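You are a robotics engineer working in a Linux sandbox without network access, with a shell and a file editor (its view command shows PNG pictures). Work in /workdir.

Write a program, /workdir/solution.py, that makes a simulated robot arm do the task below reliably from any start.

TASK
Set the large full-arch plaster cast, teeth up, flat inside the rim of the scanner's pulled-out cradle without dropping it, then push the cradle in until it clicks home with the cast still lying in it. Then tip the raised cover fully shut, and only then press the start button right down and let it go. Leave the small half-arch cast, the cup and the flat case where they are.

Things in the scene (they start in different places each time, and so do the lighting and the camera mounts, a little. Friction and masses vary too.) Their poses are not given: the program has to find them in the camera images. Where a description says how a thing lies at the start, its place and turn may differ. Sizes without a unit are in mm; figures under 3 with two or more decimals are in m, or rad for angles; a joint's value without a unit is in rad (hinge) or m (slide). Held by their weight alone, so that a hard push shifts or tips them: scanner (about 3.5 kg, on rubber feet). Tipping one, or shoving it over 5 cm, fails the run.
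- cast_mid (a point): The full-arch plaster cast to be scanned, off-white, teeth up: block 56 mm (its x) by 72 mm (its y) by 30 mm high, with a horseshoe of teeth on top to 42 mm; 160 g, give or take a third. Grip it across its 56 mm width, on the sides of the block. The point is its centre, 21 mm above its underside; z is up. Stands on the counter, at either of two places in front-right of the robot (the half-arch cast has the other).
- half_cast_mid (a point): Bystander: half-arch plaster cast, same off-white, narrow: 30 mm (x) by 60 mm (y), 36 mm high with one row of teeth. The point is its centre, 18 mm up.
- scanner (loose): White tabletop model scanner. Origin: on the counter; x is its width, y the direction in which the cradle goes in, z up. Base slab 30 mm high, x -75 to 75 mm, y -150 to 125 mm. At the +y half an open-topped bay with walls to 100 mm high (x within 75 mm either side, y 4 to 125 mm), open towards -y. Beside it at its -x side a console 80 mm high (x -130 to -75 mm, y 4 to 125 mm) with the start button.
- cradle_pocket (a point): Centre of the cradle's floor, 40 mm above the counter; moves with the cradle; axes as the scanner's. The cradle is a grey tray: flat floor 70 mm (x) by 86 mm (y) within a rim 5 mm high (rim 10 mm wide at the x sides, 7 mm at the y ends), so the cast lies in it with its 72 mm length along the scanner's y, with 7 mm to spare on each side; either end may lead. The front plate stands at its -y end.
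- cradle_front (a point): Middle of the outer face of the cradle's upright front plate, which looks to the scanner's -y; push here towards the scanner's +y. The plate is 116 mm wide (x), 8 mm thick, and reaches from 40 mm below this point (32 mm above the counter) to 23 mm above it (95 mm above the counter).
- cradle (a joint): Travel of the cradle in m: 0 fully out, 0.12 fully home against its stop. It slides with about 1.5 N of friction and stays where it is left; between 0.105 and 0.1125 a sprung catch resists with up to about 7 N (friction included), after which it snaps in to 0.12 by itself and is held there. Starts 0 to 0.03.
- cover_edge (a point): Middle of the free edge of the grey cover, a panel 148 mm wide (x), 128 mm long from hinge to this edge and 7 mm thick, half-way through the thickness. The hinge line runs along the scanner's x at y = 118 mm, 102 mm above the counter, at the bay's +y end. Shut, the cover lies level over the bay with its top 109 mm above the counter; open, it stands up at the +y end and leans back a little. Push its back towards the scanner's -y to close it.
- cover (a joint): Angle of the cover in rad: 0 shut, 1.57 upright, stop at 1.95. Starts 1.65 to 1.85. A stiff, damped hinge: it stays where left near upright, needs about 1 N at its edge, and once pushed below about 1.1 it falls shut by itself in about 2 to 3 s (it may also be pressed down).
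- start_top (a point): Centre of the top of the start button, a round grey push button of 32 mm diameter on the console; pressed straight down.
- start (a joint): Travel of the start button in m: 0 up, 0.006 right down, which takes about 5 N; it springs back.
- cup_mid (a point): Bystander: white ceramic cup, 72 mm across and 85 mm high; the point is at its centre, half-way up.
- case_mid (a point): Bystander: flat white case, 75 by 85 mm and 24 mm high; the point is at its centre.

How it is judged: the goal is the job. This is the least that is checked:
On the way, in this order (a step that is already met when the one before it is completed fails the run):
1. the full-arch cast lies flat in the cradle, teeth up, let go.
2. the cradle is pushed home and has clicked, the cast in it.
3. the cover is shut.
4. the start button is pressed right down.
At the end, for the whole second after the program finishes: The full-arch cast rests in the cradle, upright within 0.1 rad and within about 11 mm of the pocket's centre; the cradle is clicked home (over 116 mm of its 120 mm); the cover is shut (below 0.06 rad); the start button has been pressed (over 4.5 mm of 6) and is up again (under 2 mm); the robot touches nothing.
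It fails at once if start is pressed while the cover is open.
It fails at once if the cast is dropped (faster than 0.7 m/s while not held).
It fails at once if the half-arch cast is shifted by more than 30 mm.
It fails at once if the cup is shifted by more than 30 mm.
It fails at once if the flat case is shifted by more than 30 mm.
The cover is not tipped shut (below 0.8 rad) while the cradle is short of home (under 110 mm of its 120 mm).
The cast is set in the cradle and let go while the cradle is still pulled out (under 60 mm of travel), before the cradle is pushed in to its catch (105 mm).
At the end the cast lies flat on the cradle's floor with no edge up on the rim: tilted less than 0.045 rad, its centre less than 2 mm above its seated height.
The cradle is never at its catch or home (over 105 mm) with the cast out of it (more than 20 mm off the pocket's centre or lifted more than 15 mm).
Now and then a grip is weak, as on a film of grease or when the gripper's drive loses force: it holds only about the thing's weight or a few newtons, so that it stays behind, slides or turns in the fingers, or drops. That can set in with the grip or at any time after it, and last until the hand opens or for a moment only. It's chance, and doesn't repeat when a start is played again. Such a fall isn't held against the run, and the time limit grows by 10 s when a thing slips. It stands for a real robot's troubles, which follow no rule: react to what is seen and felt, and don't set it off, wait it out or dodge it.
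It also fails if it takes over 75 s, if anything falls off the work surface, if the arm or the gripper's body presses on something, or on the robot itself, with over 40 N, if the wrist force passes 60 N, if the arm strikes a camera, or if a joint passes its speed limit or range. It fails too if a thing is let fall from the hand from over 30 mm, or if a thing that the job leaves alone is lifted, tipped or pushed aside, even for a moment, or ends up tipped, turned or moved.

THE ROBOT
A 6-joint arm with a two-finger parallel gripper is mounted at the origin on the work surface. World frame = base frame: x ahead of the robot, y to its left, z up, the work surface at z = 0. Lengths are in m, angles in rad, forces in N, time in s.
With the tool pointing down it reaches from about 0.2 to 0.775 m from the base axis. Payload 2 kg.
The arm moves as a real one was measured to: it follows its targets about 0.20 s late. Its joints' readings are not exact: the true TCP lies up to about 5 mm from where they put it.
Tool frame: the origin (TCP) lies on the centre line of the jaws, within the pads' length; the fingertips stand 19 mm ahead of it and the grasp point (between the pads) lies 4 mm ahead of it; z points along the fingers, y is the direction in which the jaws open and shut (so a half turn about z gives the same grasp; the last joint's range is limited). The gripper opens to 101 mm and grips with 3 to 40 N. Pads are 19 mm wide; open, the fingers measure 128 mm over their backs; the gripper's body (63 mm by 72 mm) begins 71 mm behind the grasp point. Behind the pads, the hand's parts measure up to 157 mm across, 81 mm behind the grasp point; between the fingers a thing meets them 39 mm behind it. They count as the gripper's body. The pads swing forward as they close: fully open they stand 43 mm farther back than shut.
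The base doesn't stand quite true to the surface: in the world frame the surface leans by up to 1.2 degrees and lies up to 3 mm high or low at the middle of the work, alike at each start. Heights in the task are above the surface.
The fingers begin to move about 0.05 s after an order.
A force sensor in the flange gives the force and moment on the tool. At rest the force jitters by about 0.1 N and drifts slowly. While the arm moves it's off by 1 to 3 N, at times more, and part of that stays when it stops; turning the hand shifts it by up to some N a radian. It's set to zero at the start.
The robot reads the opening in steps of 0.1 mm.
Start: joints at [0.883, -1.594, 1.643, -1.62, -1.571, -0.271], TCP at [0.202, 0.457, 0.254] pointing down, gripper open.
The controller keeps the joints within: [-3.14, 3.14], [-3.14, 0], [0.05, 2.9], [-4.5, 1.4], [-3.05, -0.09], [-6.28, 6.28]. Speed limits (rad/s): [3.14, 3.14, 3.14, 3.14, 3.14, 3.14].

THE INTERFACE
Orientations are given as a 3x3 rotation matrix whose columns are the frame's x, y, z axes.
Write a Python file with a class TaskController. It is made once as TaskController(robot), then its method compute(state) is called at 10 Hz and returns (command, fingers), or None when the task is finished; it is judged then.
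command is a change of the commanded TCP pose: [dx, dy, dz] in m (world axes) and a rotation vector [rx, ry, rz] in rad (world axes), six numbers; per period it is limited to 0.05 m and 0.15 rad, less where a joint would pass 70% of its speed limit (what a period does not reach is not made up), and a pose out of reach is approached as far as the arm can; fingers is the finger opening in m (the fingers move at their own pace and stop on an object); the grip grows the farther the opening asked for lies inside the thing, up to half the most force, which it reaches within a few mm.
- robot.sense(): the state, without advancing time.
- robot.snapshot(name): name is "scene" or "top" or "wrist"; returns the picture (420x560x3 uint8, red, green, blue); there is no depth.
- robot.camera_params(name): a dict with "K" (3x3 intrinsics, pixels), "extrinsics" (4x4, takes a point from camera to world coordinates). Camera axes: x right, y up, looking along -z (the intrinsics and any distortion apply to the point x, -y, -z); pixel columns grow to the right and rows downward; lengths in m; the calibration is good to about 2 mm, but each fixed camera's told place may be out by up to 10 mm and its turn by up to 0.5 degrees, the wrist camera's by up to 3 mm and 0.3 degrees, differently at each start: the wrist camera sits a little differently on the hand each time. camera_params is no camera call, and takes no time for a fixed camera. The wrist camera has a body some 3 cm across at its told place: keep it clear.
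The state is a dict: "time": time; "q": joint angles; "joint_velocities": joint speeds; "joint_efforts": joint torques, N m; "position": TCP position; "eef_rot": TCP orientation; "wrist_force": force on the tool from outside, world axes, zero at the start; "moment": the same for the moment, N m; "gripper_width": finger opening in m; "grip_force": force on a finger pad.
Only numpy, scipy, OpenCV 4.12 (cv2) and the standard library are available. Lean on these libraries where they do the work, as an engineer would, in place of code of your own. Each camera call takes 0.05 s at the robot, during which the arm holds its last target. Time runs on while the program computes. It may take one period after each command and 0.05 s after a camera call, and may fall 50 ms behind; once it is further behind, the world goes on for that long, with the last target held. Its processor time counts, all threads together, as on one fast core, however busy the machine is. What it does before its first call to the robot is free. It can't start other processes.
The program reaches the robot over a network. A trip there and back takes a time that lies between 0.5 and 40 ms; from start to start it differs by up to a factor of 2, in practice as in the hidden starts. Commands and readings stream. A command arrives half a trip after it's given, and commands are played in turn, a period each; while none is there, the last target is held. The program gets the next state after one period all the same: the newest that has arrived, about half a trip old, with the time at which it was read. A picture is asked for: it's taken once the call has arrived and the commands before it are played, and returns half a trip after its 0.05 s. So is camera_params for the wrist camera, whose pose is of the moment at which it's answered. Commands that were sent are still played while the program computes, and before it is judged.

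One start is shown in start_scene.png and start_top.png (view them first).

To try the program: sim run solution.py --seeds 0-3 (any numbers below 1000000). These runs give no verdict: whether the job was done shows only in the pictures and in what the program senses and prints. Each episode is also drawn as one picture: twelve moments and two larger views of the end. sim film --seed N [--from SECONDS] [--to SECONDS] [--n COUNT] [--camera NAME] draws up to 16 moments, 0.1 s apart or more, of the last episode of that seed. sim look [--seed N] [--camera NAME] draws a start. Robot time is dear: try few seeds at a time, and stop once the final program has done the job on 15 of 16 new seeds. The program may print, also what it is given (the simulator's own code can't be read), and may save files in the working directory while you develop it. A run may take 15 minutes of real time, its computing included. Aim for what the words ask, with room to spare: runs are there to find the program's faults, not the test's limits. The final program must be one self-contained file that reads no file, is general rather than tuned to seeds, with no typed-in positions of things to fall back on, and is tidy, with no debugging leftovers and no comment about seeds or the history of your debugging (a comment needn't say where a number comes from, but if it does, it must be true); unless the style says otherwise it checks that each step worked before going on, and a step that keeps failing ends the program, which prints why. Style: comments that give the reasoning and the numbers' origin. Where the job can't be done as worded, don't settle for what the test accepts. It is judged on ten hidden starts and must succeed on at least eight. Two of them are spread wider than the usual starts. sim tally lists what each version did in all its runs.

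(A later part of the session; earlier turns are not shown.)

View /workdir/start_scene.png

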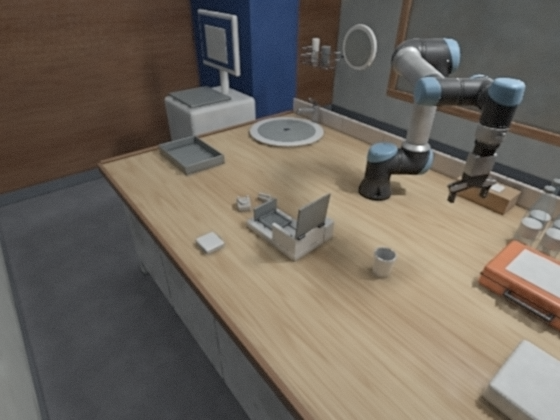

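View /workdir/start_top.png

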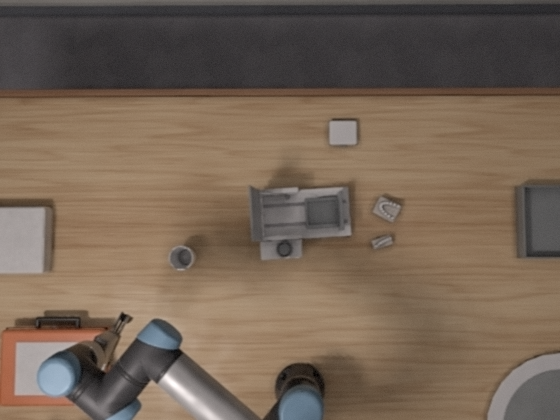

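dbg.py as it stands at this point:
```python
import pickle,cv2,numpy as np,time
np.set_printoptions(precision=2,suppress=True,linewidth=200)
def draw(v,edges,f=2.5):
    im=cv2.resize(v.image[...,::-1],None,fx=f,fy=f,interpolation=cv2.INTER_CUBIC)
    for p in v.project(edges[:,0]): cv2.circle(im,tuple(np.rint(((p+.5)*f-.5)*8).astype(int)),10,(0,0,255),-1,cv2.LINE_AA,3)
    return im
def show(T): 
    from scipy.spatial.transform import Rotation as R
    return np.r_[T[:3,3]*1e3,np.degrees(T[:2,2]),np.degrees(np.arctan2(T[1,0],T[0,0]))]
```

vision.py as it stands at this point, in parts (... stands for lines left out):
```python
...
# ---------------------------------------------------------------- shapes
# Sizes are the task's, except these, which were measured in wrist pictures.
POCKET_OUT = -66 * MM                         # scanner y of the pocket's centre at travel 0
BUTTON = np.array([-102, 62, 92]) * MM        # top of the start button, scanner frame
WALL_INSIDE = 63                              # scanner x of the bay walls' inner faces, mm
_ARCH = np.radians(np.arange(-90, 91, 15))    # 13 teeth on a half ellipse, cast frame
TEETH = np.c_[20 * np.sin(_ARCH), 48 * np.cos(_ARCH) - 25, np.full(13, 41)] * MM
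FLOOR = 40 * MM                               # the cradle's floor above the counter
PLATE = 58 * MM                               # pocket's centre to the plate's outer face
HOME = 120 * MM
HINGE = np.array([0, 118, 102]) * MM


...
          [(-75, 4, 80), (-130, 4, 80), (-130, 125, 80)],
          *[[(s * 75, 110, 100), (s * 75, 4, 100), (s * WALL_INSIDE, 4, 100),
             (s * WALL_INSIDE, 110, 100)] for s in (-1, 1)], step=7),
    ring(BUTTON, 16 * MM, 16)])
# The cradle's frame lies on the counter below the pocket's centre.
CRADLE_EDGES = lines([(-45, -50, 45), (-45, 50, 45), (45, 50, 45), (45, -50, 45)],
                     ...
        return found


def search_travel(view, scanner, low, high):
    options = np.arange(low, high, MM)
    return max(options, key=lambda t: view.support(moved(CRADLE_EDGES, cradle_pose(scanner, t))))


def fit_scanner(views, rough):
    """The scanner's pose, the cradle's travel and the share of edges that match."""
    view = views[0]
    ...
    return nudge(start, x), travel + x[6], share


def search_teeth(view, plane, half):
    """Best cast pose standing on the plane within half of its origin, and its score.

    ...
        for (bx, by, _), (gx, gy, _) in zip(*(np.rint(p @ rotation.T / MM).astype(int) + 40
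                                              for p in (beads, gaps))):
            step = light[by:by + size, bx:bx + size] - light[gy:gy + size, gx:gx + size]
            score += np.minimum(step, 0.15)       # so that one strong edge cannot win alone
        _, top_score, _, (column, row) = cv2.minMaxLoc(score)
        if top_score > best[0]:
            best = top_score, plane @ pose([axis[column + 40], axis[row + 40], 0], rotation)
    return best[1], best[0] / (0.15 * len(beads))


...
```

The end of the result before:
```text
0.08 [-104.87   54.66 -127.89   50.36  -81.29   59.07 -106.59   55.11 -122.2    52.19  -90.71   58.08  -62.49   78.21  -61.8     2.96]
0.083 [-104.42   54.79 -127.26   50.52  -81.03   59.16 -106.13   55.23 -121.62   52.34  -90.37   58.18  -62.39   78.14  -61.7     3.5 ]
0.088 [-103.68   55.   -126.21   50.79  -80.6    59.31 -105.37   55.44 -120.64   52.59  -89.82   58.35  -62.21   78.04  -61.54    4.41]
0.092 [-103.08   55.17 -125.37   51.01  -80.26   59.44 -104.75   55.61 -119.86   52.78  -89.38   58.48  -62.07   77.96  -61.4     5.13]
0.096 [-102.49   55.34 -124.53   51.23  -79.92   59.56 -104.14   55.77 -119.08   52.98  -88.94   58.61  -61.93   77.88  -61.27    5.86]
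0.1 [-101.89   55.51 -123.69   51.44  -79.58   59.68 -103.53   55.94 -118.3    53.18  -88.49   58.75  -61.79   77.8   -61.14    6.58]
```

```bash
cd /workdir; python3 - <<'E'
s=open('vision.py').read()
s=s.replace("[-102, 62, 92]","[-104, 55, 95]").replace("WALL_INSIDE = 63 ","WALL_INSIDE = 62 ").replace("ring(BUTTON, 16 * MM, 16)","ring(BUTTON - [0, 0, 12 * MM], 23.5 * MM, 20)")
a=s.index("def fit_scanner");b=s.index("def search_teeth")
s=s[:a]+'''def search_scanner(view, rough):
    """Improve a pose that may be 25 mm out to within a few pixels.

    A small shift of the scanner is nearly a shift of its picture, so the outline is slid
    over the picture, at a few turns.
    """
    shifts = np.stack(np.meshgrid(*[np.arange(-32, 33, 2.0)] * 2), axis=-1).reshape(-1, 2)
    options = []
    for yaw in np.radians(np.arange(-3, 3.1, 1.5)):
        frame = rough @ pose([0, 0, 0], turn("z", yaw))
        pixels, normals = view.normals(moved(BODY_EDGES[::2], frame))
        score = np.tanh(view.contrast(pixels + shifts[:, None], 1.5 * normals) / 0.2).mean(axis=1)
        options.append((score.max(), yaw, shifts[score.argmax()], frame))
    _, _, shift, start = max(options)
    middle = start @ pose([0, 0, 0.06])
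    start[:3, 3] += view.cast_ray([view.project(middle[:3, 3]) + shift], middle)[0] - middle[:3, 3]
    x, share = fit_edges([view], lambda x, _: moved(BODY_EDGES, nudge(start, x)), SCANNER_SPREAD, (8, 5, 3))
    return nudge(start, x), share


def fit_scanner(views, start, spread):
    """The scanner's pose, the cradle's travel and the share of edges that match."""
    travel = search_travel(views[-1], start)

    def model(x, _):
        frame = nudge(start, x)
        return np.concatenate([moved(BODY_EDGES, frame),
                               moved(CRADLE_EDGES, cradle_pose(frame, travel + x[6]))])

    x, share = fit_edges(views, model, [*spread, 0.01], (5, 3, 2))
    return nudge(start, x), travel + x[6], share


def search_cover(view, scanner):
    """The cover's angle, and how well the picture shows it."""
    support, angle = max((view.support(moved(COVER_EDGES, cover_pose(scanner, angle))), angle)
                         for angle in np.arange(-0.04, 1.96, 0.01))
    return angle, support


'''+s[b:]
s=s.replace('''def search_travel(view, scanner, low, high):
    options = np.arange(low, high, MM)''','''def search_travel(view, scanner):
    options = np.arange(-10 * MM, HOME + 10 * MM, MM)''')
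s=s.replace("HINGE = np","SCANNER_SPREAD = [0.02, 0.02, 0.005, 0.01, 0.01, 0.05]\nHINGE = np")
s=s.replace("score += np.minimum(step, 0.15)       # so","score += step / (0.1 + abs(step))     # bounded, so").replace("best[0] / (0.15 * len(beads))","best[0] / len(beads)")
s+='''

def slide_seen(before, after, pixels):
    """How far the teeth have moved between two wrist pictures, in pixels."""
    def detail(view):       # shading changes as the hand moves; the fine detail does not
        fine = view.light - cv2.GaussianBlur(view.light, None, 4)
        return np.clip(128 + 400 * fine, 0, 255).astype(np.uint8)

    pixels = pixels.astype(np.float32)
    now, found, _ = cv2.calcOpticalFlowPyrLK(detail(before), detail(after), pixels, None,
                                             winSize=(17, 17), maxLevel=1)
    return np.percentile(np.where(found.ravel(), np.linalg.norm(now - pixels, axis=1), 30), 70)
'''
open('vision.py','w').write(s)
E
cat > control.py <<'E'


# ---------------------------------------------------------------- the hand
# Tool axes in the frame of a thing: pointing down, jaws along its x, camera on its +y side.
DOWN = np.array([[0, 1, 0], [1, 0, 0], [0, 0, -1.0]])
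TIP = 19 * MM            # shut fingertips ahead of the TCP
PAD_HALF = 9.5 * MM
OPEN = 76 * MM           # 10 mm to spare on each side of the block
GRIP = 46 * MM           # 10 mm inside the block: full grip, and a loss shows in the opening
# At 56 mm the pads stand 9.5 mm back (measured by touching the counter). This puts the tips
# 11 mm above the cast's underside: clear of the 5 mm rim, with its centre between the pads.
GRASP_HEIGHT = 11 * MM + TIP - 9.5 * MM
# The cast is carried low and enters from the side, not over the 95 mm plate: should it slip,
# it has not far to fall. This is the height of its underside, 12 mm above the rim.
CARRY = 57 * MM
GATE_X = -145 * MM       # where it lines up: there is room here to grip it anew
PERIOD = 0.1


class Failure(Exception):
    """A step cannot be done; ends the program."""


class Slip(Exception):
    """The cast has left the fingers or has moved in them."""


def hand_at(frame, position, lean=0.0):
    """Hand pose at a position in the frame, with the fingers leaning towards its +y."""
    return frame @ pose(position, turn("x", lean) @ DOWN)


def rotation_between(a, b):
    return Rotation.from_matrix(b[:3, :3] @ a[:3, :3].T).as_rotvec()


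class TaskController:
    """The job is one generator, job(), which yields a command each period."""

    def __init__(self, robot):
        self.robot = robot
        self.state = robot.sense()
        self.target = self.hand()          # the commanded pose, which the arm follows 0.2 s late
        self.fingers = OPEN
        self.carrying = False
        self.steps = self.job()

    def compute(self, state):
        self.state = state
        try:
            return next(self.steps), self.fingers
        except StopIteration:
            self.report("done")
        except Failure as reason:
            self.report(f"giving up: {reason}")
        return None

    def report(self, text):
        print(f"{self.state['time']:5.1f} s  {text}")

    # ------------------------------------------------------------ moving and sensing
    def hand(self):
        return pose(self.state["position"], self.state["eef_rot"])

    def force(self):
        return np.array(self.state["wrist_force"])

    def look(self, camera="wrist"):
        return View(self.robot.snapshot(camera), self.robot.camera_params(camera))

    def in_scanner(self, frame):
        return np.linalg.inv(self.scanner) @ frame

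    def holding(self):
        return self.state["gripper_width"] > GRIP + 1.5 * MM

    def step(self, goal):
        command = np.r_[goal[:3, 3] - self.target[:3, 3], rotation_between(self.target, goal)]
        self.target = goal.copy()
        yield command
        if self.carrying and self.state["gripper_width"] < 53 * MM:
            raise Slip("the fingers have closed in")

    def shift(self, offset):
        yield from self.step(pose(offset) @ self.target)

    def wait(self, seconds):
        for _ in range(round(seconds / PERIOD)):
            yield from self.step(self.target)

    def glide(self, *goals, speed=0.3, spin=1.2):
        """Straight lines through the goals, smoothed over 0.3 s. Stops at a collision."""
        start, rest = self.target, self.force()
        knots = np.array([np.r_[g[:3, 3], rotation_between(start, g)] for g in (start, *goals)])
        legs = np.diff(knots, axis=0)
        times = np.r_[0, np.cumsum(np.maximum(np.linalg.norm(legs[:, :3], axis=1) / speed,
                                              np.linalg.norm(legs[:, 3:], axis=1) / spin) + 1e-6)]
        count = int(np.ceil(times[-1] / PERIOD))
        ticks = np.arange(-1, count + 3) * times[-1] / count
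        for values in np.transpose([np.convolve(np.interp(ticks, times, k), np.ones(3) / 3, "valid")
                                    for k in knots.T]):
            yield from self.step(pose(values[:3], Rotation.from_rotvec(values[3:]).as_matrix() @ start[:3, :3]))
            if np.linalg.norm(self.force() - rest) > 25:      # motion alone gives under 10 N
                yield from self.step(self.hand())
                raise Failure("the hand has run into something")

    def move(self, *goals, **pace):
        """Glide, then wait until the arm has arrived."""
        for _ in range(2):
            yield from self.glide(*goals, **pace)
            for _ in range(12):
                if (np.linalg.norm(self.state["position"] - self.target[:3, 3]) < 0.4 * MM
                        and np.linalg.norm(rotation_between(self.hand(), self.target)) < 0.003):
                    return
                yield from self.step(self.target)
            # What the controller cut off a command is not made up, so start again from here.
            self.target, goals = self.hand(), goals[-1:]
        raise Failure("the arm does not reach a pose it needs")

    def feel(self, direction, distance, speed, enough, rest=None):
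        """Advance until enough(resisting force) is true; returns whether it was.

        Contacts are stiff (50 N/mm on the counter) and the target runs 0.2 s ahead of the
        arm, so on contact the target is at once taken back to where the arm is.
        """
        rest = self.force() if rest is None else rest
        count = max(1, int(np.ceil(distance / (speed * PERIOD))))
        for tick in range(count):
            yield from self.shift(direction * distance / count)
            if enough((rest - self.force()) @ direction):
                ahead = (self.target[:3, 3] - self.state["position"]) @ direction
                yield from self.shift(-direction * ahead)
                return True
        return False

    def set_fingers(self, opening):
        """Order an opening and wait until the fingers have come to rest."""
        self.fingers = opening
        yield from self.wait(0.2)
        for _ in range(25):
            before = self.state["gripper_width"]
            yield from self.wait(PERIOD)
            if abs(self.state["gripper_width"] - before) < 0.3 * MM:
                return

    # ------------------------------------------------------------ the job
    def job(self):
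        candidates = yield from self.survey()
        yield from self.load_cast(candidates)
        yield from self.push_home()
        yield from self.shut_cover()
        yield from self.press_start()

    def survey(self):
        """Find the scanner exactly; returns rough poses of what may be the cast, best first."""
        for _ in range(3):
            overview = Overview(self.look("top"))
            rough, score = overview.find_scanner()
            if score > 0.55:
                break
        else:
            raise Failure("the scanner is not in the top picture")
        # The first view takes in the whole scanner, from above its cover (230 mm high).
        high = hand_at(rough, [-0.02, -0.02, 0.27])
        yield from self.move(high, speed=0.4)
        for _ in range(3):
            far = self.look()
            self.scanner, share = search_scanner(far, rough)
            if share > 0.45:
                break
        else:
            raise Failure("the scanner is not where the top picture put it")
        yield from self.move(hand_at(self.scanner, [0, -0.085, 0.16]))
        self.scanner, self.travel, share = fit_scanner([far, self.look()], self.scanner, SCANNER_SPREAD)
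        self.report(f"scanner found, cradle at {self.travel / MM:.1f} mm ({share:.0%} of edges match)")
        if share < 0.5 or self.travel > 55 * MM:
            raise Failure("no pulled-out cradle is seen")

        # The scanner, seen by both cameras, shows how far the top camera is out.
        error = self.scanner[:3, 3] - rough[:3, 3]
        self.things = [(self.on_counter(pose(error) @ frame), short, long)
                       for frame, short, long in overview.small_things(rough)]
        # Blur and the visible sides add about 4 mm to the cast's 56 by 72 mm.
        ranked = sorted(self.things, key=lambda t: abs(t[1] - 60 * MM) + abs(t[2] - 76 * MM))
        return [frame for frame, short, _ in ranked if frame[1, 3] < 0.1 and short > 40 * MM][:3]

    def on_counter(self, frame, height=0.0):
        """The frame set level at a height above the counter, which is the scanner's z = 0.

        Of its two ends, +y is the one towards the scanner's +y. So the hand turns by a
        quarter at most, and always meets cast and cradle with its camera on the same side.
        """
        local = self.in_scanner(frame)
        yaw = (yaw_of(local) + np.pi / 2) % np.pi - np.pi / 2
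        return self.scanner @ pose([*local[:2, 3], height], turn("z", yaw))

    # ------------------------------------------------------------ 1: the cast
    def load_cast(self, candidates):
        for guess in candidates:
            cast = yield from self.find_cast(guess, 45 * MM, [0])
            if cast is not None:
                break
        else:
            raise Failure("the full-arch cast is not to be seen")
        bystanders = [t for t in self.things if np.linalg.norm(t[0][:3, 3] - guess[:3, 3]) > MM]

        for _ in range(5):
            try:
                yield from self.pick(cast)
                yield from self.carry(bystanders)
                yield from self.set_down(FLOOR, 0)
                if (yield from self.check_seated()):
                    return
            except Slip as slip:
                self.report(f"slip: {slip}")
                yield from self.after_slip()
            # It may now lie on the counter, on the slab or on the cradle.
            cast = yield from self.find_cast(self.on_counter(self.target @ pose([0, 0, 0], DOWN)),
                                             70 * MM, [0, FLOOR / 2, FLOOR])
            if cast is None:
                raise Failure("the cast is not lying teeth up near where the hand left it")
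            if self.seated(cast):
                return
        raise Failure("the cast could not be set in the cradle")

    def see_cast(self, view, guess, half, heights):
        """Search one picture for the cast, standing at one of the heights; None if absent."""
        (cast, score), _ = max(((search_teeth(view, guess @ pose([0, 0, h]), half), h) for h in heights),
                               key=lambda result: result[0][1])
        cast, share = fit_cast([view], cast, [0.005, 0.005, 0.008, 0.04, 0.04, 0.05])
        self.report(f"teeth score {score:.2f}, {share:.0%} of edges match")
        return cast if score > 0.5 and share > 0.55 else None

    def find_cast(self, guess, half, heights):
        """The cast's pose from two views, the second from the pose to descend from."""
        above = hand_at(guess, [0, 0, 0.17])
        rise = self.target.copy()
        rise[2, 3] = max(rise[2, 3], 0.13)        # above the plate and the bay's walls
        yield from self.move(rise, above)
        for _ in range(2):
            far = self.look()
            cast = self.see_cast(far, guess, half, heights)
            if cast is not None:
                break
        else:
            return None
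        yield from self.move(hand_at(self.grip_frame(cast), [0, 0, 0.105]))
        views = [far, self.look()]
        cast, share = fit_cast(views, cast, [0.005, 0.005, 0.008, 0.1, 0.1, 0.05])
        self.report(f"cast at {np.round(cast[:3, 3] / MM)} mm ({share:.0%} of edges match)")
        return cast if share > 0.55 else None

    def tilt(self, cast):
        return np.arccos(min(1, self.in_scanner(cast)[2, 2]))

    def grip_frame(self, cast):
        """The cast's frame as the hand is to meet it: level, unless it clearly leans."""
        level = self.on_counter(cast, self.in_scanner(cast)[2, 3])
        if self.tilt(cast) < 0.1:
            return level
        return cast if cast[:3, 1] @ level[:3, 1] > 0 else cast @ pose([0, 0, 0], turn("z", np.pi))

    def pick(self, cast):
        frame = self.grip_frame(cast)
        yield from self.glide(hand_at(frame, [0, 0, 0.05]), speed=0.2)
        yield from self.move(hand_at(frame, [0, 0, GRASP_HEIGHT]), speed=0.08)
        yield from self.set_fingers(GRIP)
        self.slid = 0
        if abs(self.state["gripper_width"] - 56 * MM) > 3 * MM:
            yield from self.set_fingers(OPEN)
            self.fingers = OPEN
            raise Slip("the fingers did not close on the block's width")
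        # Seeing the held cast with the camera that saw the cradle cancels that camera's error.
        self.grip_view = self.look()
        seen, share = fit_cast([self.grip_view], cast, [0.005, 0.005, 0.0003, 0.002, 0.002, 0.03])
        self.teeth_pixels = self.grip_view.project(apply(seen, TEETH))
        self.held = np.linalg.inv(self.target) @ self.grip_frame(seen if share > 0.5 else cast)
        self.report(f"gripped at {self.state['gripper_width'] / MM:.1f} mm")
        self.carrying = True

    def with_cast_at(self, position, yaw=0.0):
        """The hand pose that puts the held cast level at a position in the scanner's frame."""
        return self.scanner @ pose(position, turn("z", yaw)) @ np.linalg.inv(self.held)

    def check_grip(self):
        # A pixel is about a millimetre of sliding down the pads.
        self.slid = slide_seen(self.grip_view, self.look(), self.teeth_pixels) * MM
        if self.slid > 3 * MM:
            raise Slip(f"the cast has moved about {self.slid / MM:.0f} mm in the fingers")

    def route(self, start, gate, bystanders):
        """A corner between start and gate that keeps the cast from passing over anything."""
        x, y = np.meshgrid(np.arange(-0.26, 0.1, 0.015), np.arange(-0.42, -0.05, 0.015))
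        corners = np.c_[x.ravel(), y.ravel()][:, None]
        s = np.linspace(0, 1, 15)[:, None]
        paths = np.concatenate([start + s * (corners - start), corners + s * (gate - corners)], axis=1)
        rooms = [np.linalg.norm(np.maximum(abs(paths - [0, -0.0125]) - [0.075, 0.1375], 0), axis=2)]
        rooms += [np.linalg.norm(paths - self.in_scanner(frame)[:2, 3], axis=2) - long / 2
                  for frame, _, long in bystanders]
        # 65 mm from the cast's centre is its half diagonal and room for a finger.
        cramped = np.maximum(0.065 - np.min(rooms, axis=0), 0)
        lengths = np.linalg.norm(np.diff(paths, axis=1), axis=2)
        return corners[(lengths * (1 + 300 * cramped[:, 1:])).sum(axis=1).argmin(), 0]

    def carry(self, bystanders):
        """Lift the cast and bring it above the pocket, checking the grip after each leg."""
        local = self.in_scanner(self.target @ self.held)
        start, yaw = local[:2, 3], yaw_of(local)
        pocket = np.array([0, POCKET_OUT + self.travel])
        # The lane runs between the plate and the console, which begins at y = 4 mm.
        lane = min(pocket[1], (pocket[1] - 50 * MM + 4 * MM) / 2)
        if abs(start[0]) < 0.11 and start[1] > -0.15:        # it is on the scanner already
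            height = max(CARRY, local[2, 3] + 12 * MM)
            if start[1] < pocket[1] - 30 * MM:               # and the plate is in the way
                height = 0.11
            legs = [(self.with_cast_at([*start, height], yaw),),
                    (self.with_cast_at([*pocket, height]),)]
        else:
            gate = np.array([GATE_X, lane])
            corner = self.route(start, gate, bystanders)
            share = np.linalg.norm(corner - start) / (np.linalg.norm(corner - start) + np.linalg.norm(gate - corner))
            legs = [(self.with_cast_at([*start, 15 * MM], yaw),),
                    (self.with_cast_at([*start, CARRY], yaw),),
                    (self.with_cast_at([*corner, CARRY], yaw * (1 - share)), self.with_cast_at([*gate, CARRY])),
                    (self.with_cast_at([-15 * MM, lane, CARRY]), self.with_cast_at([*pocket, CARRY]))]
        for goals in legs:
            yield from self.glide(*goals, speed=0.18, spin=1.0)
            yield from self.wait(0.2)
            self.check_grip()

    def set_down(self, height, doubt):
        """Lower the cast until it is felt to stand, up to doubt above height, and let go."""
        self.carrying = False
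        down = -self.scanner[:3, 2]

        def gap():
            return self.in_scanner(self.target @ self.held)[2, 3] - height

        fast = gap() - doubt - 5 * MM
        touched = fast > 0 and (yield from self.feel(down, fast, 0.04, lambda f: f > 6))
        if not touched:
            yield from self.wait(0.3)
            # Under a weak grip nothing is felt. 4 mm too deep, the tips still clear the rim.
            touched = yield from self.feel(down, gap() + 4 * MM, 0.01 if doubt else 0.005,
                                           lambda f: f > 3)
        self.report(f"let go {gap() / MM:.1f} mm above the expected height, "
                    f"contact {'felt' if touched else 'not felt'}")
        yield from self.wait(0.2)
        yield from self.set_fingers(OPEN)

    def after_slip(self):
        """Get the hand empty without letting the cast fall."""
        was_carrying, self.carrying = self.carrying, False
        yield from self.wait(0.3)
        if was_carrying and self.holding():
            slid = slide_seen(self.grip_view, self.look(), self.teeth_pixels) * MM
            x, y, _ = self.in_scanner(self.target @ self.held)[:3, 3]
            over_scanner = abs(x) < 0.105 and y > -0.185
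            yield from self.set_down(FLOOR if over_scanner else 0, min(2 * slid + 3 * MM, 30 * MM))
        else:
            yield from self.set_fingers(OPEN)

    def seated(self, cast):
        """Whether all corners of the cast lie inside the rim, level with the cradle's floor."""
        local = np.linalg.inv(cradle_pose(self.scanner, self.travel)) @ cast
        corners = apply(local, np.array(rectangle(28, 36, 0)) * MM)
        room = np.min([35 * MM, 43 * MM] - abs(corners[:, :2]))
        self.report(f"cast {np.round(local[:3, 3] / MM, 1)} mm in the cradle, {room / MM:.1f} mm from the rim")
        return room > MM and abs(local[2, 3] - FLOOR) < 6 * MM

    def check_seated(self):
        pocket = cradle_pose(self.scanner, self.travel)
        yield from self.move(pose(self.scanner[:3, 2] * 0.09) @ self.target)
        cast = self.see_cast(self.look(), pocket, 20 * MM, [FLOOR])
        return cast is not None and self.seated(cast)

    # ------------------------------------------------------------ 2: the cradle
    def push_home(self):
        # Leaning the hand back keeps its camera away from the cover and makes the leading
        # corner of the shut fingertips the one point of contact.
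        lean = np.radians(20)
        corner = turn("x", lean) @ DOWN @ [PAD_HALF, 0, TIP]
        inward = self.scanner[:3, 1]

        def pushing_at(travel, height=0.07):
            return hand_at(self.scanner, [0, POCKET_OUT + travel - PLATE, height] - corner, lean)

        self.fingers = 0.0
        for attempt in range(3):
            behind = self.travel - 15 * MM
            yield from self.glide(pushing_at(behind, 0.125))
            yield from self.move(pushing_at(behind), speed=0.15)
            rest = self.force()
            # Briskly up to the catch, which begins at 105 mm ...
            brisk = max(0.1 - behind, 0)
            if (yield from self.feel(inward, brisk, 0.06, lambda f: f > 18, rest)):
                self.report("the cradle resists early")
            forces = []

            def through(force):
                # ... then slowly, until its force has come and gone, or the stop is met.
                forces.append(force)
                clicked = max(forces) > 4.5 and force < max(forces) - 3.5
                return force > 14 or (clicked and attempt == 0)

            yield from self.feel(inward, HOME + 4 * MM - behind - brisk, 0.01, through, rest)
            yield from self.move(pushing_at(HOME - 30 * MM, 0.08), pushing_at(HOME - 30 * MM, 0.14),
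                                 hand_at(self.scanner, [0, 0, 0.27]))
            view = self.look()
            self.scanner, self.travel, share = fit_scanner([view], self.scanner, [0.003] * 2 + [0.001] * 3 + [0.01])
            self.report(f"pushed with up to {max(forces):.1f} N, cradle at {self.travel / MM:.1f} mm "
                        f"({share:.0%} of edges match)")
            if self.travel > 116 * MM:
                break
        else:
            raise Failure("the cradle does not click home")
        if self.see_cast(view, cradle_pose(self.scanner, self.travel), 12 * MM, [FLOOR]) is None:
            raise Failure("the cast is no longer in the cradle")

    # ------------------------------------------------------------ 3: the cover
    def shut_cover(self):
        def tips_at(y, z):       # a little to the robot's side of the middle, to save reach
            return hand_at(self.scanner, [-0.025, y, z + TIP])

        angle = 1.85
        for _ in range(3):
            if angle > 0.9:
                # The edge reaches 231 mm up and, at its stop, to y = 169 mm. Tips that pass
                # 88 mm above the hinge leave the cover at 0.9 rad, from where it falls.
                yield from self.glide(tips_at(0, 0.255), tips_at(0.195, 0.255))
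                yield from self.glide(tips_at(0.195, 0.19), speed=0.2)
                yield from self.glide(tips_at(0.05, 0.19), speed=0.09)
                yield from self.move(tips_at(0.03, 0.215), tips_at(-0.035, 0.215), speed=0.2)
            else:
                yield from self.press_cover(angle)
                yield from self.move(tips_at(0.02, 0.215), tips_at(-0.035, 0.215))
            previous = np.inf
            for _ in range(12):
                angle, support = search_cover(self.look(), self.scanner)
                if max(angle, previous) < 0.035 and support > 0.6:
                    self.report(f"cover shut ({angle:.2f} rad)")
                    return
                previous = angle
                yield from self.wait(0.3)
            self.report(f"the cover stays at {angle:.2f} rad")
        raise Failure("the cover does not shut")

    def press_cover(self, angle):
        """Press a cover that has stuck part of the way down, 80 mm from its hinge."""
        top = 0.109 + 0.095 * np.tan(max(angle, 0)) + 0.01
        yield from self.move(hand_at(self.scanner, [0, 0.038, top + TIP]))
        down, rest = -self.scanner[:3, 2], self.force()
        if not (yield from self.feel(down, top - 0.115, 0.03, lambda f: f > 8, rest)):
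            yield from self.feel(down, 0.01, 0.004, lambda f: f > 6, rest)

    # ------------------------------------------------------------ 4: the button
    def press_start(self):
        down = -self.scanner[:3, 2]
        for _ in range(3):
            above = hand_at(self.scanner, BUTTON + [0, 0, TIP + 0.06])
            yield from self.glide(above)
            yield from self.move(hand_at(self.scanner, BUTTON + [0, 0, TIP + 7 * MM]), speed=0.15)
            yield from self.wait(0.2)
            rest, trace = self.force(), []

            def reaches(limit):
                def test(force):
                    trace.append((self.state["position"] @ down, force))
                    return force > limit
                return test

            # The spring takes 5 N at the bottom, so twice that is the stop. It is met slowly.
            yield from self.feel(down, 0.016, 0.008, reaches(2.5), rest)
            stopped = yield from self.feel(down, 0.009, 0.0025, reaches(10), rest)
            depth, force = np.array(trace).T
            yield from self.move(above, speed=0.15)
            # A button gives way before its stop; anything beside it would be hard at once.
            free = depth[force < 1.2]
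            stroke = depth[-1] - (free.max() if len(free) else depth[0])
            self.report(f"button: {stroke / MM:.1f} mm of give, up to {force.max():.1f} N")
            if stopped and stroke > 2 * MM:
                return
        raise Failure("the start button does not go down")
E
cat > devtail.py <<'E'

import pickle,time as _t
_TC=TaskController
class TaskController(_TC):
    def __init__(s,robot):
        s.L=[];s.T=[];s.R=[]
        super().__init__(robot)
        s.name='d/r_%d.pkl'%(_t.time()*10)
        print(s.name)
    def look(s,camera="wrist"):
        im=s.robot.snapshot(camera);cp=s.robot.camera_params(camera)
        import sys
        s.L.append((camera,im,cp,s.state,sys._getframe(1).f_code.co_name,getattr(s,'scanner',None)))
        return View(im,cp)
    def check_grip(s):
        try: super().check_grip()
        finally: print('   slid %.2f'%(s.slid*1e3),'gf %.1f'%s.state['grip_force'])
    def pick(s,c):
        yield from super().pick(c)
        print('   held',np.round(s.held[:3,3]*1e3,1),np.round(np.degrees(Rotation.from_matrix(s.held[:3,:3]@DOWN).as_rotvec()),1),'cast in scanner',np.round(s.in_scanner(c)[:3,3]*1e3,1),'tilt %.3f'%s.tilt(c),'scanner',np.round(s.scanner[:3,3]*1e3,1),np.round(np.degrees([*s.scanner[:2,2],yaw_of(s.scanner)]),2))
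    def compute(s,st):
        s.T.append((st,s.target.copy()))
        r=None
        try: r=super().compute(st)
        finally:
            if r is None: pickle.dump((s.L,s.T,getattr(s,'scanner',None)),open(s.name,'wb'))
        return r
E
cat > mk.sh <<'E'
cat vision.py control.py > solution.py; cat solution.py devtail.py > dev.py
E
sh mk.sh; sim run dev.py --seeds 0
```

```text
seed 0: ran (48.75 s, 0.43 s of it while the program computed)
  peaks (forces smoothed over 0.04 s; joint_speed as a share of its limit): {'wrist_N': 22.19, 'joint_speed': 0.48}
  printed:
    d/r_17992173387.pkl
      3.9 s  scanner found, cradle at 19.2 mm (78% of edges match)
      5.8 s  teeth score 0.79, 96% of edges match
      6.9 s  cast at [ 492. -213.   -4.] mm (92% of edges match)
      8.9 s  gripped at 55.5 mm
       held [-1.9  0.5 21. ] [-0.  -0.   0.6] cast in scanner [ -60.3 -252.9   -4.1] tilt 0.026 scanner [598.4  24.    1.1] [ -0.28  -0.17 -10.72]
       slid 0.07 gf 21.7
       slid 0.07 gf 21.7
       slid 4.65 gf 21.7
     12.4 s  slip: the cast has moved about 5 mm in the fingers
     16.4 s  let go -4.0 mm above the expected height, contact not felt
     18.3 s  teeth score 0.76, 95% of edges match
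     19.5 s  cast at [447.   7.  -3.] mm (91% of edges match)
     19.5 s  cast [-145.4    1.9   -3.5] mm in the cradle, -138.8 mm from the rim
     21.5 s  gripped at 55.7 mm
       held [-1.4  1.  20.4] [ 0.   0.  -0.1] cast in scanner [-145.4  -44.9   -3.5] tilt 0.027 scanner [598.4  24.    1.1] [ -0.28  -0.17 -10.72]
       slid 0.08 gf 21.3
       slid 0.10 gf 21.3
       slid 0.11 gf 21.3
       slid 0.20 gf 21.3
     27.8 s  let go -2.3 mm above the expected height, contact felt
     29.5 s  teeth score 0.77, 83% of edges match
     29.5 s  cast [-0.6  1.7 39. ] mm in the cradle, 5.2 mm from the rim
     35.6 s  pushed with up to 12.4 N, cradle at 109.0 mm (85% of edges match)
     41.5 s  pushed with up to 17.3 N, cradle at 115.3 mm (86% of edges match)
     47.3 s  pushed with up to 14.9 N, cradle at 115.4 mm (82% of edges match)
     47.3 s  giving up: the cradle does not click home
seed 0 drawn, picture: /workdir/pics/film_4_0.png
1 run
```

View /workdir/pics/film_4_0.png

```bash
cd /workdir; cat > t3.py <<'E'
from solution import *; from dbg import *
import sys,matplotlib
E
python3 -c "import matplotlib" ; cat > t3.py <<'E'
from solution import *; from dbg import *
import sys
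L,T,S=pickle.load(open(sys.argv[1],'rb'))
W=[]
for c,im,cp,st,fn,s in L[1:]:
    im=im[...,::-1].copy();cv2.putText(im,'%s %.1f'%(fn,st['time']),(5,20),0,.6,(0,255,255),2);W.append(im)
while len(W)%4:W.append(0*W[0])
cv2.imwrite('m.png',np.vstack([np.hstack(W[i:i+4]) for i in range(0,len(W),4)]))
for a,b in zip(sys.argv[2::2],sys.argv[3::2]):
  for st,tg in T:
    if float(a)<st['time']<float(b): print('%.1f'%st['time'],apply(np.linalg.inv(S),st['position'])*1e3,st['wrist_force']@S[:3,:3],'%.1f %.1f'%(st['gripper_width']*1e3,st['grip_force']))
E
python3 t3.py d/r_17992173387.pkl 26 28 31 34.4 38 40.5
```

View /workdir/m.png

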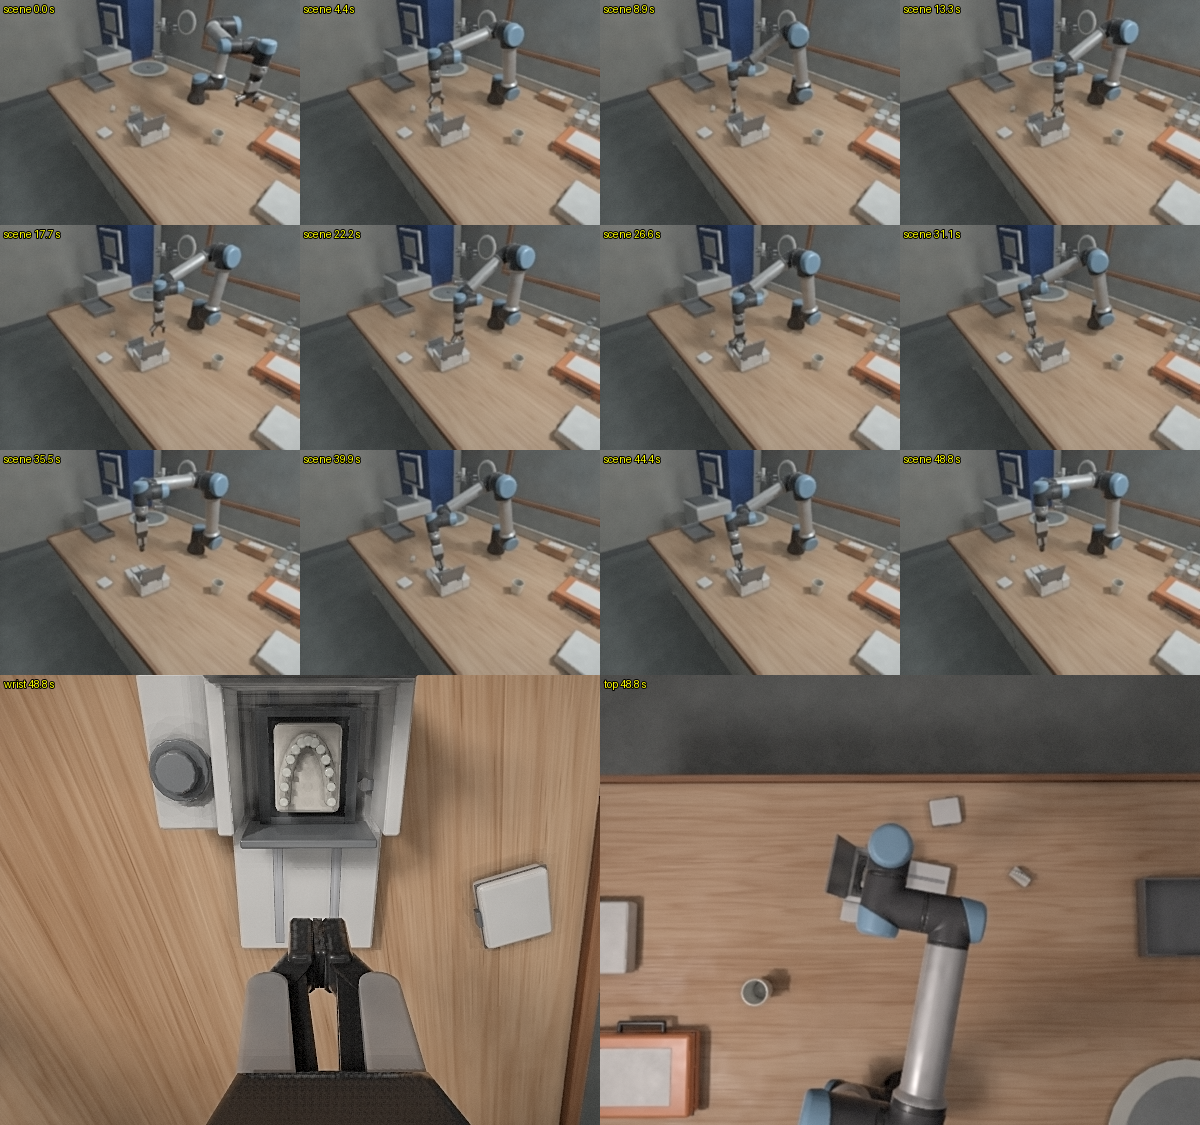

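```text
26.0 [ -1.27 -45.99  65.98] [-2.24 -0.13 -0.61] 55.5 21.3
26.1 [ -1.24 -45.99  65.62] [-1.82 -0.08 -0.46] 55.5 21.3
26.2 [ -1.23 -46.    65.35] [-2.24 -0.49 -1.28] 55.5 21.3
26.3 [ -1.22 -45.99  64.97] [-2.2  -0.48 -1.85] 55.5 21.3
26.4 [ -1.23 -45.99  64.51] [-2.73 -0.62 -1.72] 55.5 21.3
26.5 [ -1.23 -46.    64.03] [-2.69 -0.55 -1.29] 55.5 21.3
26.6 [ -1.23 -45.99  63.53] [-2.54 -0.84 -1.57] 55.5 21.3
26.7 [ -1.23 -46.    63.03] [-2.66 -0.43 -2.09] 55.5 21.3
26.8 [ -1.23 -46.    62.54] [-2.26 -0.84 -1.79] 55.5 21.3
26.9 [ -1.23 -45.99  62.03] [-2.53 -0.44 -1.94] 55.5 21.3
27.0 [ -1.23 -45.99  61.53] [-2.27 -0.4  -1.57] 55.5 21.3
27.1 [ -1.24 -46.    61.03] [-1.72  0.15 -2.09] 55.5 21.3
27.2 [ -1.23 -45.99  60.54] [-2.52  0.15 -1.88] 55.5 21.3
27.3 [ -1.24 -46.    60.03] [-1.71  0.02 -2.51] 55.5 21.3
27.4 [ -1.23 -46.    59.54] [-1.76  0.15 -1.57] 55.5 21.3
27.5 [ -1.23 -46.    59.04] [-1.85  0.77 -1.16] 55.5 21.3
27.6 [ -1.23 -46.    58.54] [-2.49  0.39 -1.33] 55.5 21.3
27.7 [ -1.11 -46.01  58.3 ] [-5.2   0.33  5.83] 55.5 22.0
27.8 [ -1.   -46.01  58.2 ] [-7.11  0.03 11.66] 55.5 22.5
27.9 [ -0.98 -46.01  58.27] [-5.67 -0.06  7.55] 55.5 22.2
31.0 [  -0.16 -135.81   88.38] [-1.7  -0.41  2.36] -0.0 0.0
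31.1 [  -0.17 -135.8    86.14] [-2.2  -0.19  3.27] -0.0 0.0
31.2 [  -0.15 -135.81   85.29] [-1.55 -0.13  2.92] -0.0 0.0
31.3 [  -0.14 -135.82   84.97] [-1.6  -0.12  2.6 ] -0.0 0.0
31.4 [  -0.13 -135.75   84.86] [-1.64 -0.58  2.7 ] -0.0 0.0
31.5 [  -0.11 -134.14   84.8 ] [-2.37 -0.37  2.88] -0.0 0.0
31.6 [  -0.1  -130.13   84.78] [-2.89 -0.52  3.74] -0.0 0.0
31.7 [  -0.09 -124.9    84.78] [-2.87 -0.58  3.01] -0.0 0.0
31.8 [  -0.09 -119.19   84.78] [-1.77  0.7   2.51] -0.0 0.1
31.9 [  -0.05 -113.54   84.79] [-2.56 -1.85  2.34] 0.0 0.9
32.0 [  -0.03 -107.61   84.8 ] [-2.23 -1.76  3.79] 0.0 0.9
32.1 [  -0.   -101.63   84.81] [-1.71 -2.26  3.26] 0.0 0.9
32.2 [  0.03 -95.65  84.82] [-2.08 -1.96  3.23] 0.0 0.9
32.3 [  0.06 -89.67  84.83] [-2.08 -3.06  2.45] 0.0 0.9
32.4 [  0.08 -83.68  84.84] [-1.24 -2.91  2.51] 0.0 0.9
32.5 [  0.11 -77.7   84.86] [-1.   -2.72  3.49] 0.0 0.9
32.6 [  0.13 -71.71  84.86] [-0.8  -2.79  3.95] 0.0 0.9
32.7 [  0.16 -65.72  84.87] [-0.09 -1.75  4.1 ] 0.0 0.9
32.8 [  0.18 -59.73  84.89] [-0.52 -2.54  3.49] 0.0 0.9
32.9 [  0.2  -53.75  84.9 ] [-0.68 -2.89  3.19] 0.0 0.9
33.0 [  0.2  -47.78  84.9 ] [-0.8  -1.45  2.73] 0.0 0.9
33.1 [  0.13 -43.13  84.88] [-0.91 -1.05  2.91] 0.0 0.8
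33.2 [  0.12 -40.49  84.88] [ 0.1  -1.93  2.96] 0.0 0.8
33.3 [  0.12 -38.85  84.87] [ 0.31 -1.48  3.18] 0.0 0.8
33.4 [  0.15 -37.87  84.87] [-0.73 -5.55  4.84] 0.0 2.7
33.5 [  0.19 -37.27  84.88] [-2.41 -8.8   5.3 ] 0.0 4.5
33.6 [  0.21 -36.59  84.89] [ -2.79 -11.1    5.76] 0.0 5.7
33.7 [  0.22 -35.76  84.89] [ -3.27 -12.45   6.67] 0.0 6.3
33.8 [  0.23 -34.85  84.9 ] [ -2.45 -12.52   7.04] 0.0 6.1
33.9 [  0.24 -33.91  84.91] [ -2.7  -11.4    6.07] 0.0 5.3
34.0 [  0.15 -31.87  84.9 ] [-1.19 -4.18  3.5 ] 0.0 1.6
34.1 [  0.14 -30.62  84.89] [-0.67 -2.02  3.37] 0.0 0.8
34.2 [ -0.16 -30.44  84.79] [-2.34 -0.36  2.43] -0.0 0.0
34.3 [ -0.26 -32.83  86.48] [-2.04 -0.04  1.22] -0.0 0.0
38.0 [ -0.13 -39.83  84.24] [-2.8   0.05  3.18] -0.0 0.0
38.1 [ -0.13 -38.63  84.23] [-2.2  -1.01  2.46] -0.0 0.0
38.2 [ -0.13 -37.55  84.23] [-1.25 -1.68  3.42] -0.0 0.0
38.3 [ -0.13 -36.53  84.23] [-1.24 -0.48  3.08] -0.0 0.0
38.4 [ -0.13 -35.51  84.23] [-1.36 -0.88  3.05] -0.0 0.0
38.5 [ -0.13 -34.51  84.23] [-1.67 -0.23  2.7 ] -0.0 0.0
38.6 [ -0.13 -33.5   84.23] [-2.58  0.1   2.15] -0.0 0.0
38.7 [ -0.13 -32.5   84.23] [-2.14 -0.02  2.6 ] -0.0 0.0
38.8 [ -0.13 -31.51  84.23] [-2.38 -0.91  2.55] -0.0 0.0
38.9 [ -0.13 -30.51  84.23] [-1.42  0.58  2.03] -0.0 0.0
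39.0 [ -0.12 -29.63  84.22] [-2.58 -0.47  2.87] -0.0 0.3
39.1 [ -0.13 -28.52  84.23] [-2.8   0.88  2.94] -0.0 0.0
39.2 [ -0.13 -27.5   84.23] [-3.04 -0.16  2.81] -0.0 0.0
39.3 [ -0.13 -26.5   84.23] [-2.64  0.28  2.74] -0.0 0.0
39.4 [ -0.14 -25.51  84.23] [-2.   -0.68  3.19] -0.0 0.0
39.5 [ -0.13 -24.5   84.23] [-2.24 -0.3   2.93] -0.0 0.0
39.6 [ -0.13 -23.55  84.22] [-2.31 -0.88  3.59] -0.0 0.7
39.7 [ -0.07 -23.08  84.22] [-3.43 -6.96  5.42] 0.0 3.4
39.8 [ -0.01 -22.78  84.22] [ -5.1  -12.24   7.35] 0.0 6.3
39.9 [  0.04 -22.49  84.23] [ -6.21 -18.04   8.88] 0.0 9.2
40.0 [  0.1  -22.07  84.27] [ -6.38 -18.95   8.28] 0.0 9.6
40.1 [  0.08 -22.05  84.28] [ -4.37 -12.56   4.95] 0.0 6.1
40.2 [ -0.15 -24.01  85.1 ] [-2.29 -0.36  2.78] -0.0 0.0
40.3 [ -0.22 -30.31  89.42] [-1.95  0.01  2.29] -0.0 0.0
40.4 [ -0.09 -38.45 100.1 ] [-2.67  0.08  2.08] -0.0 0.0
Traceback (most recent call last):
  File "<string>", line 1, in <module>
    import matplotlib
ModuleNotFoundError: No module named 'matplotlib'
```

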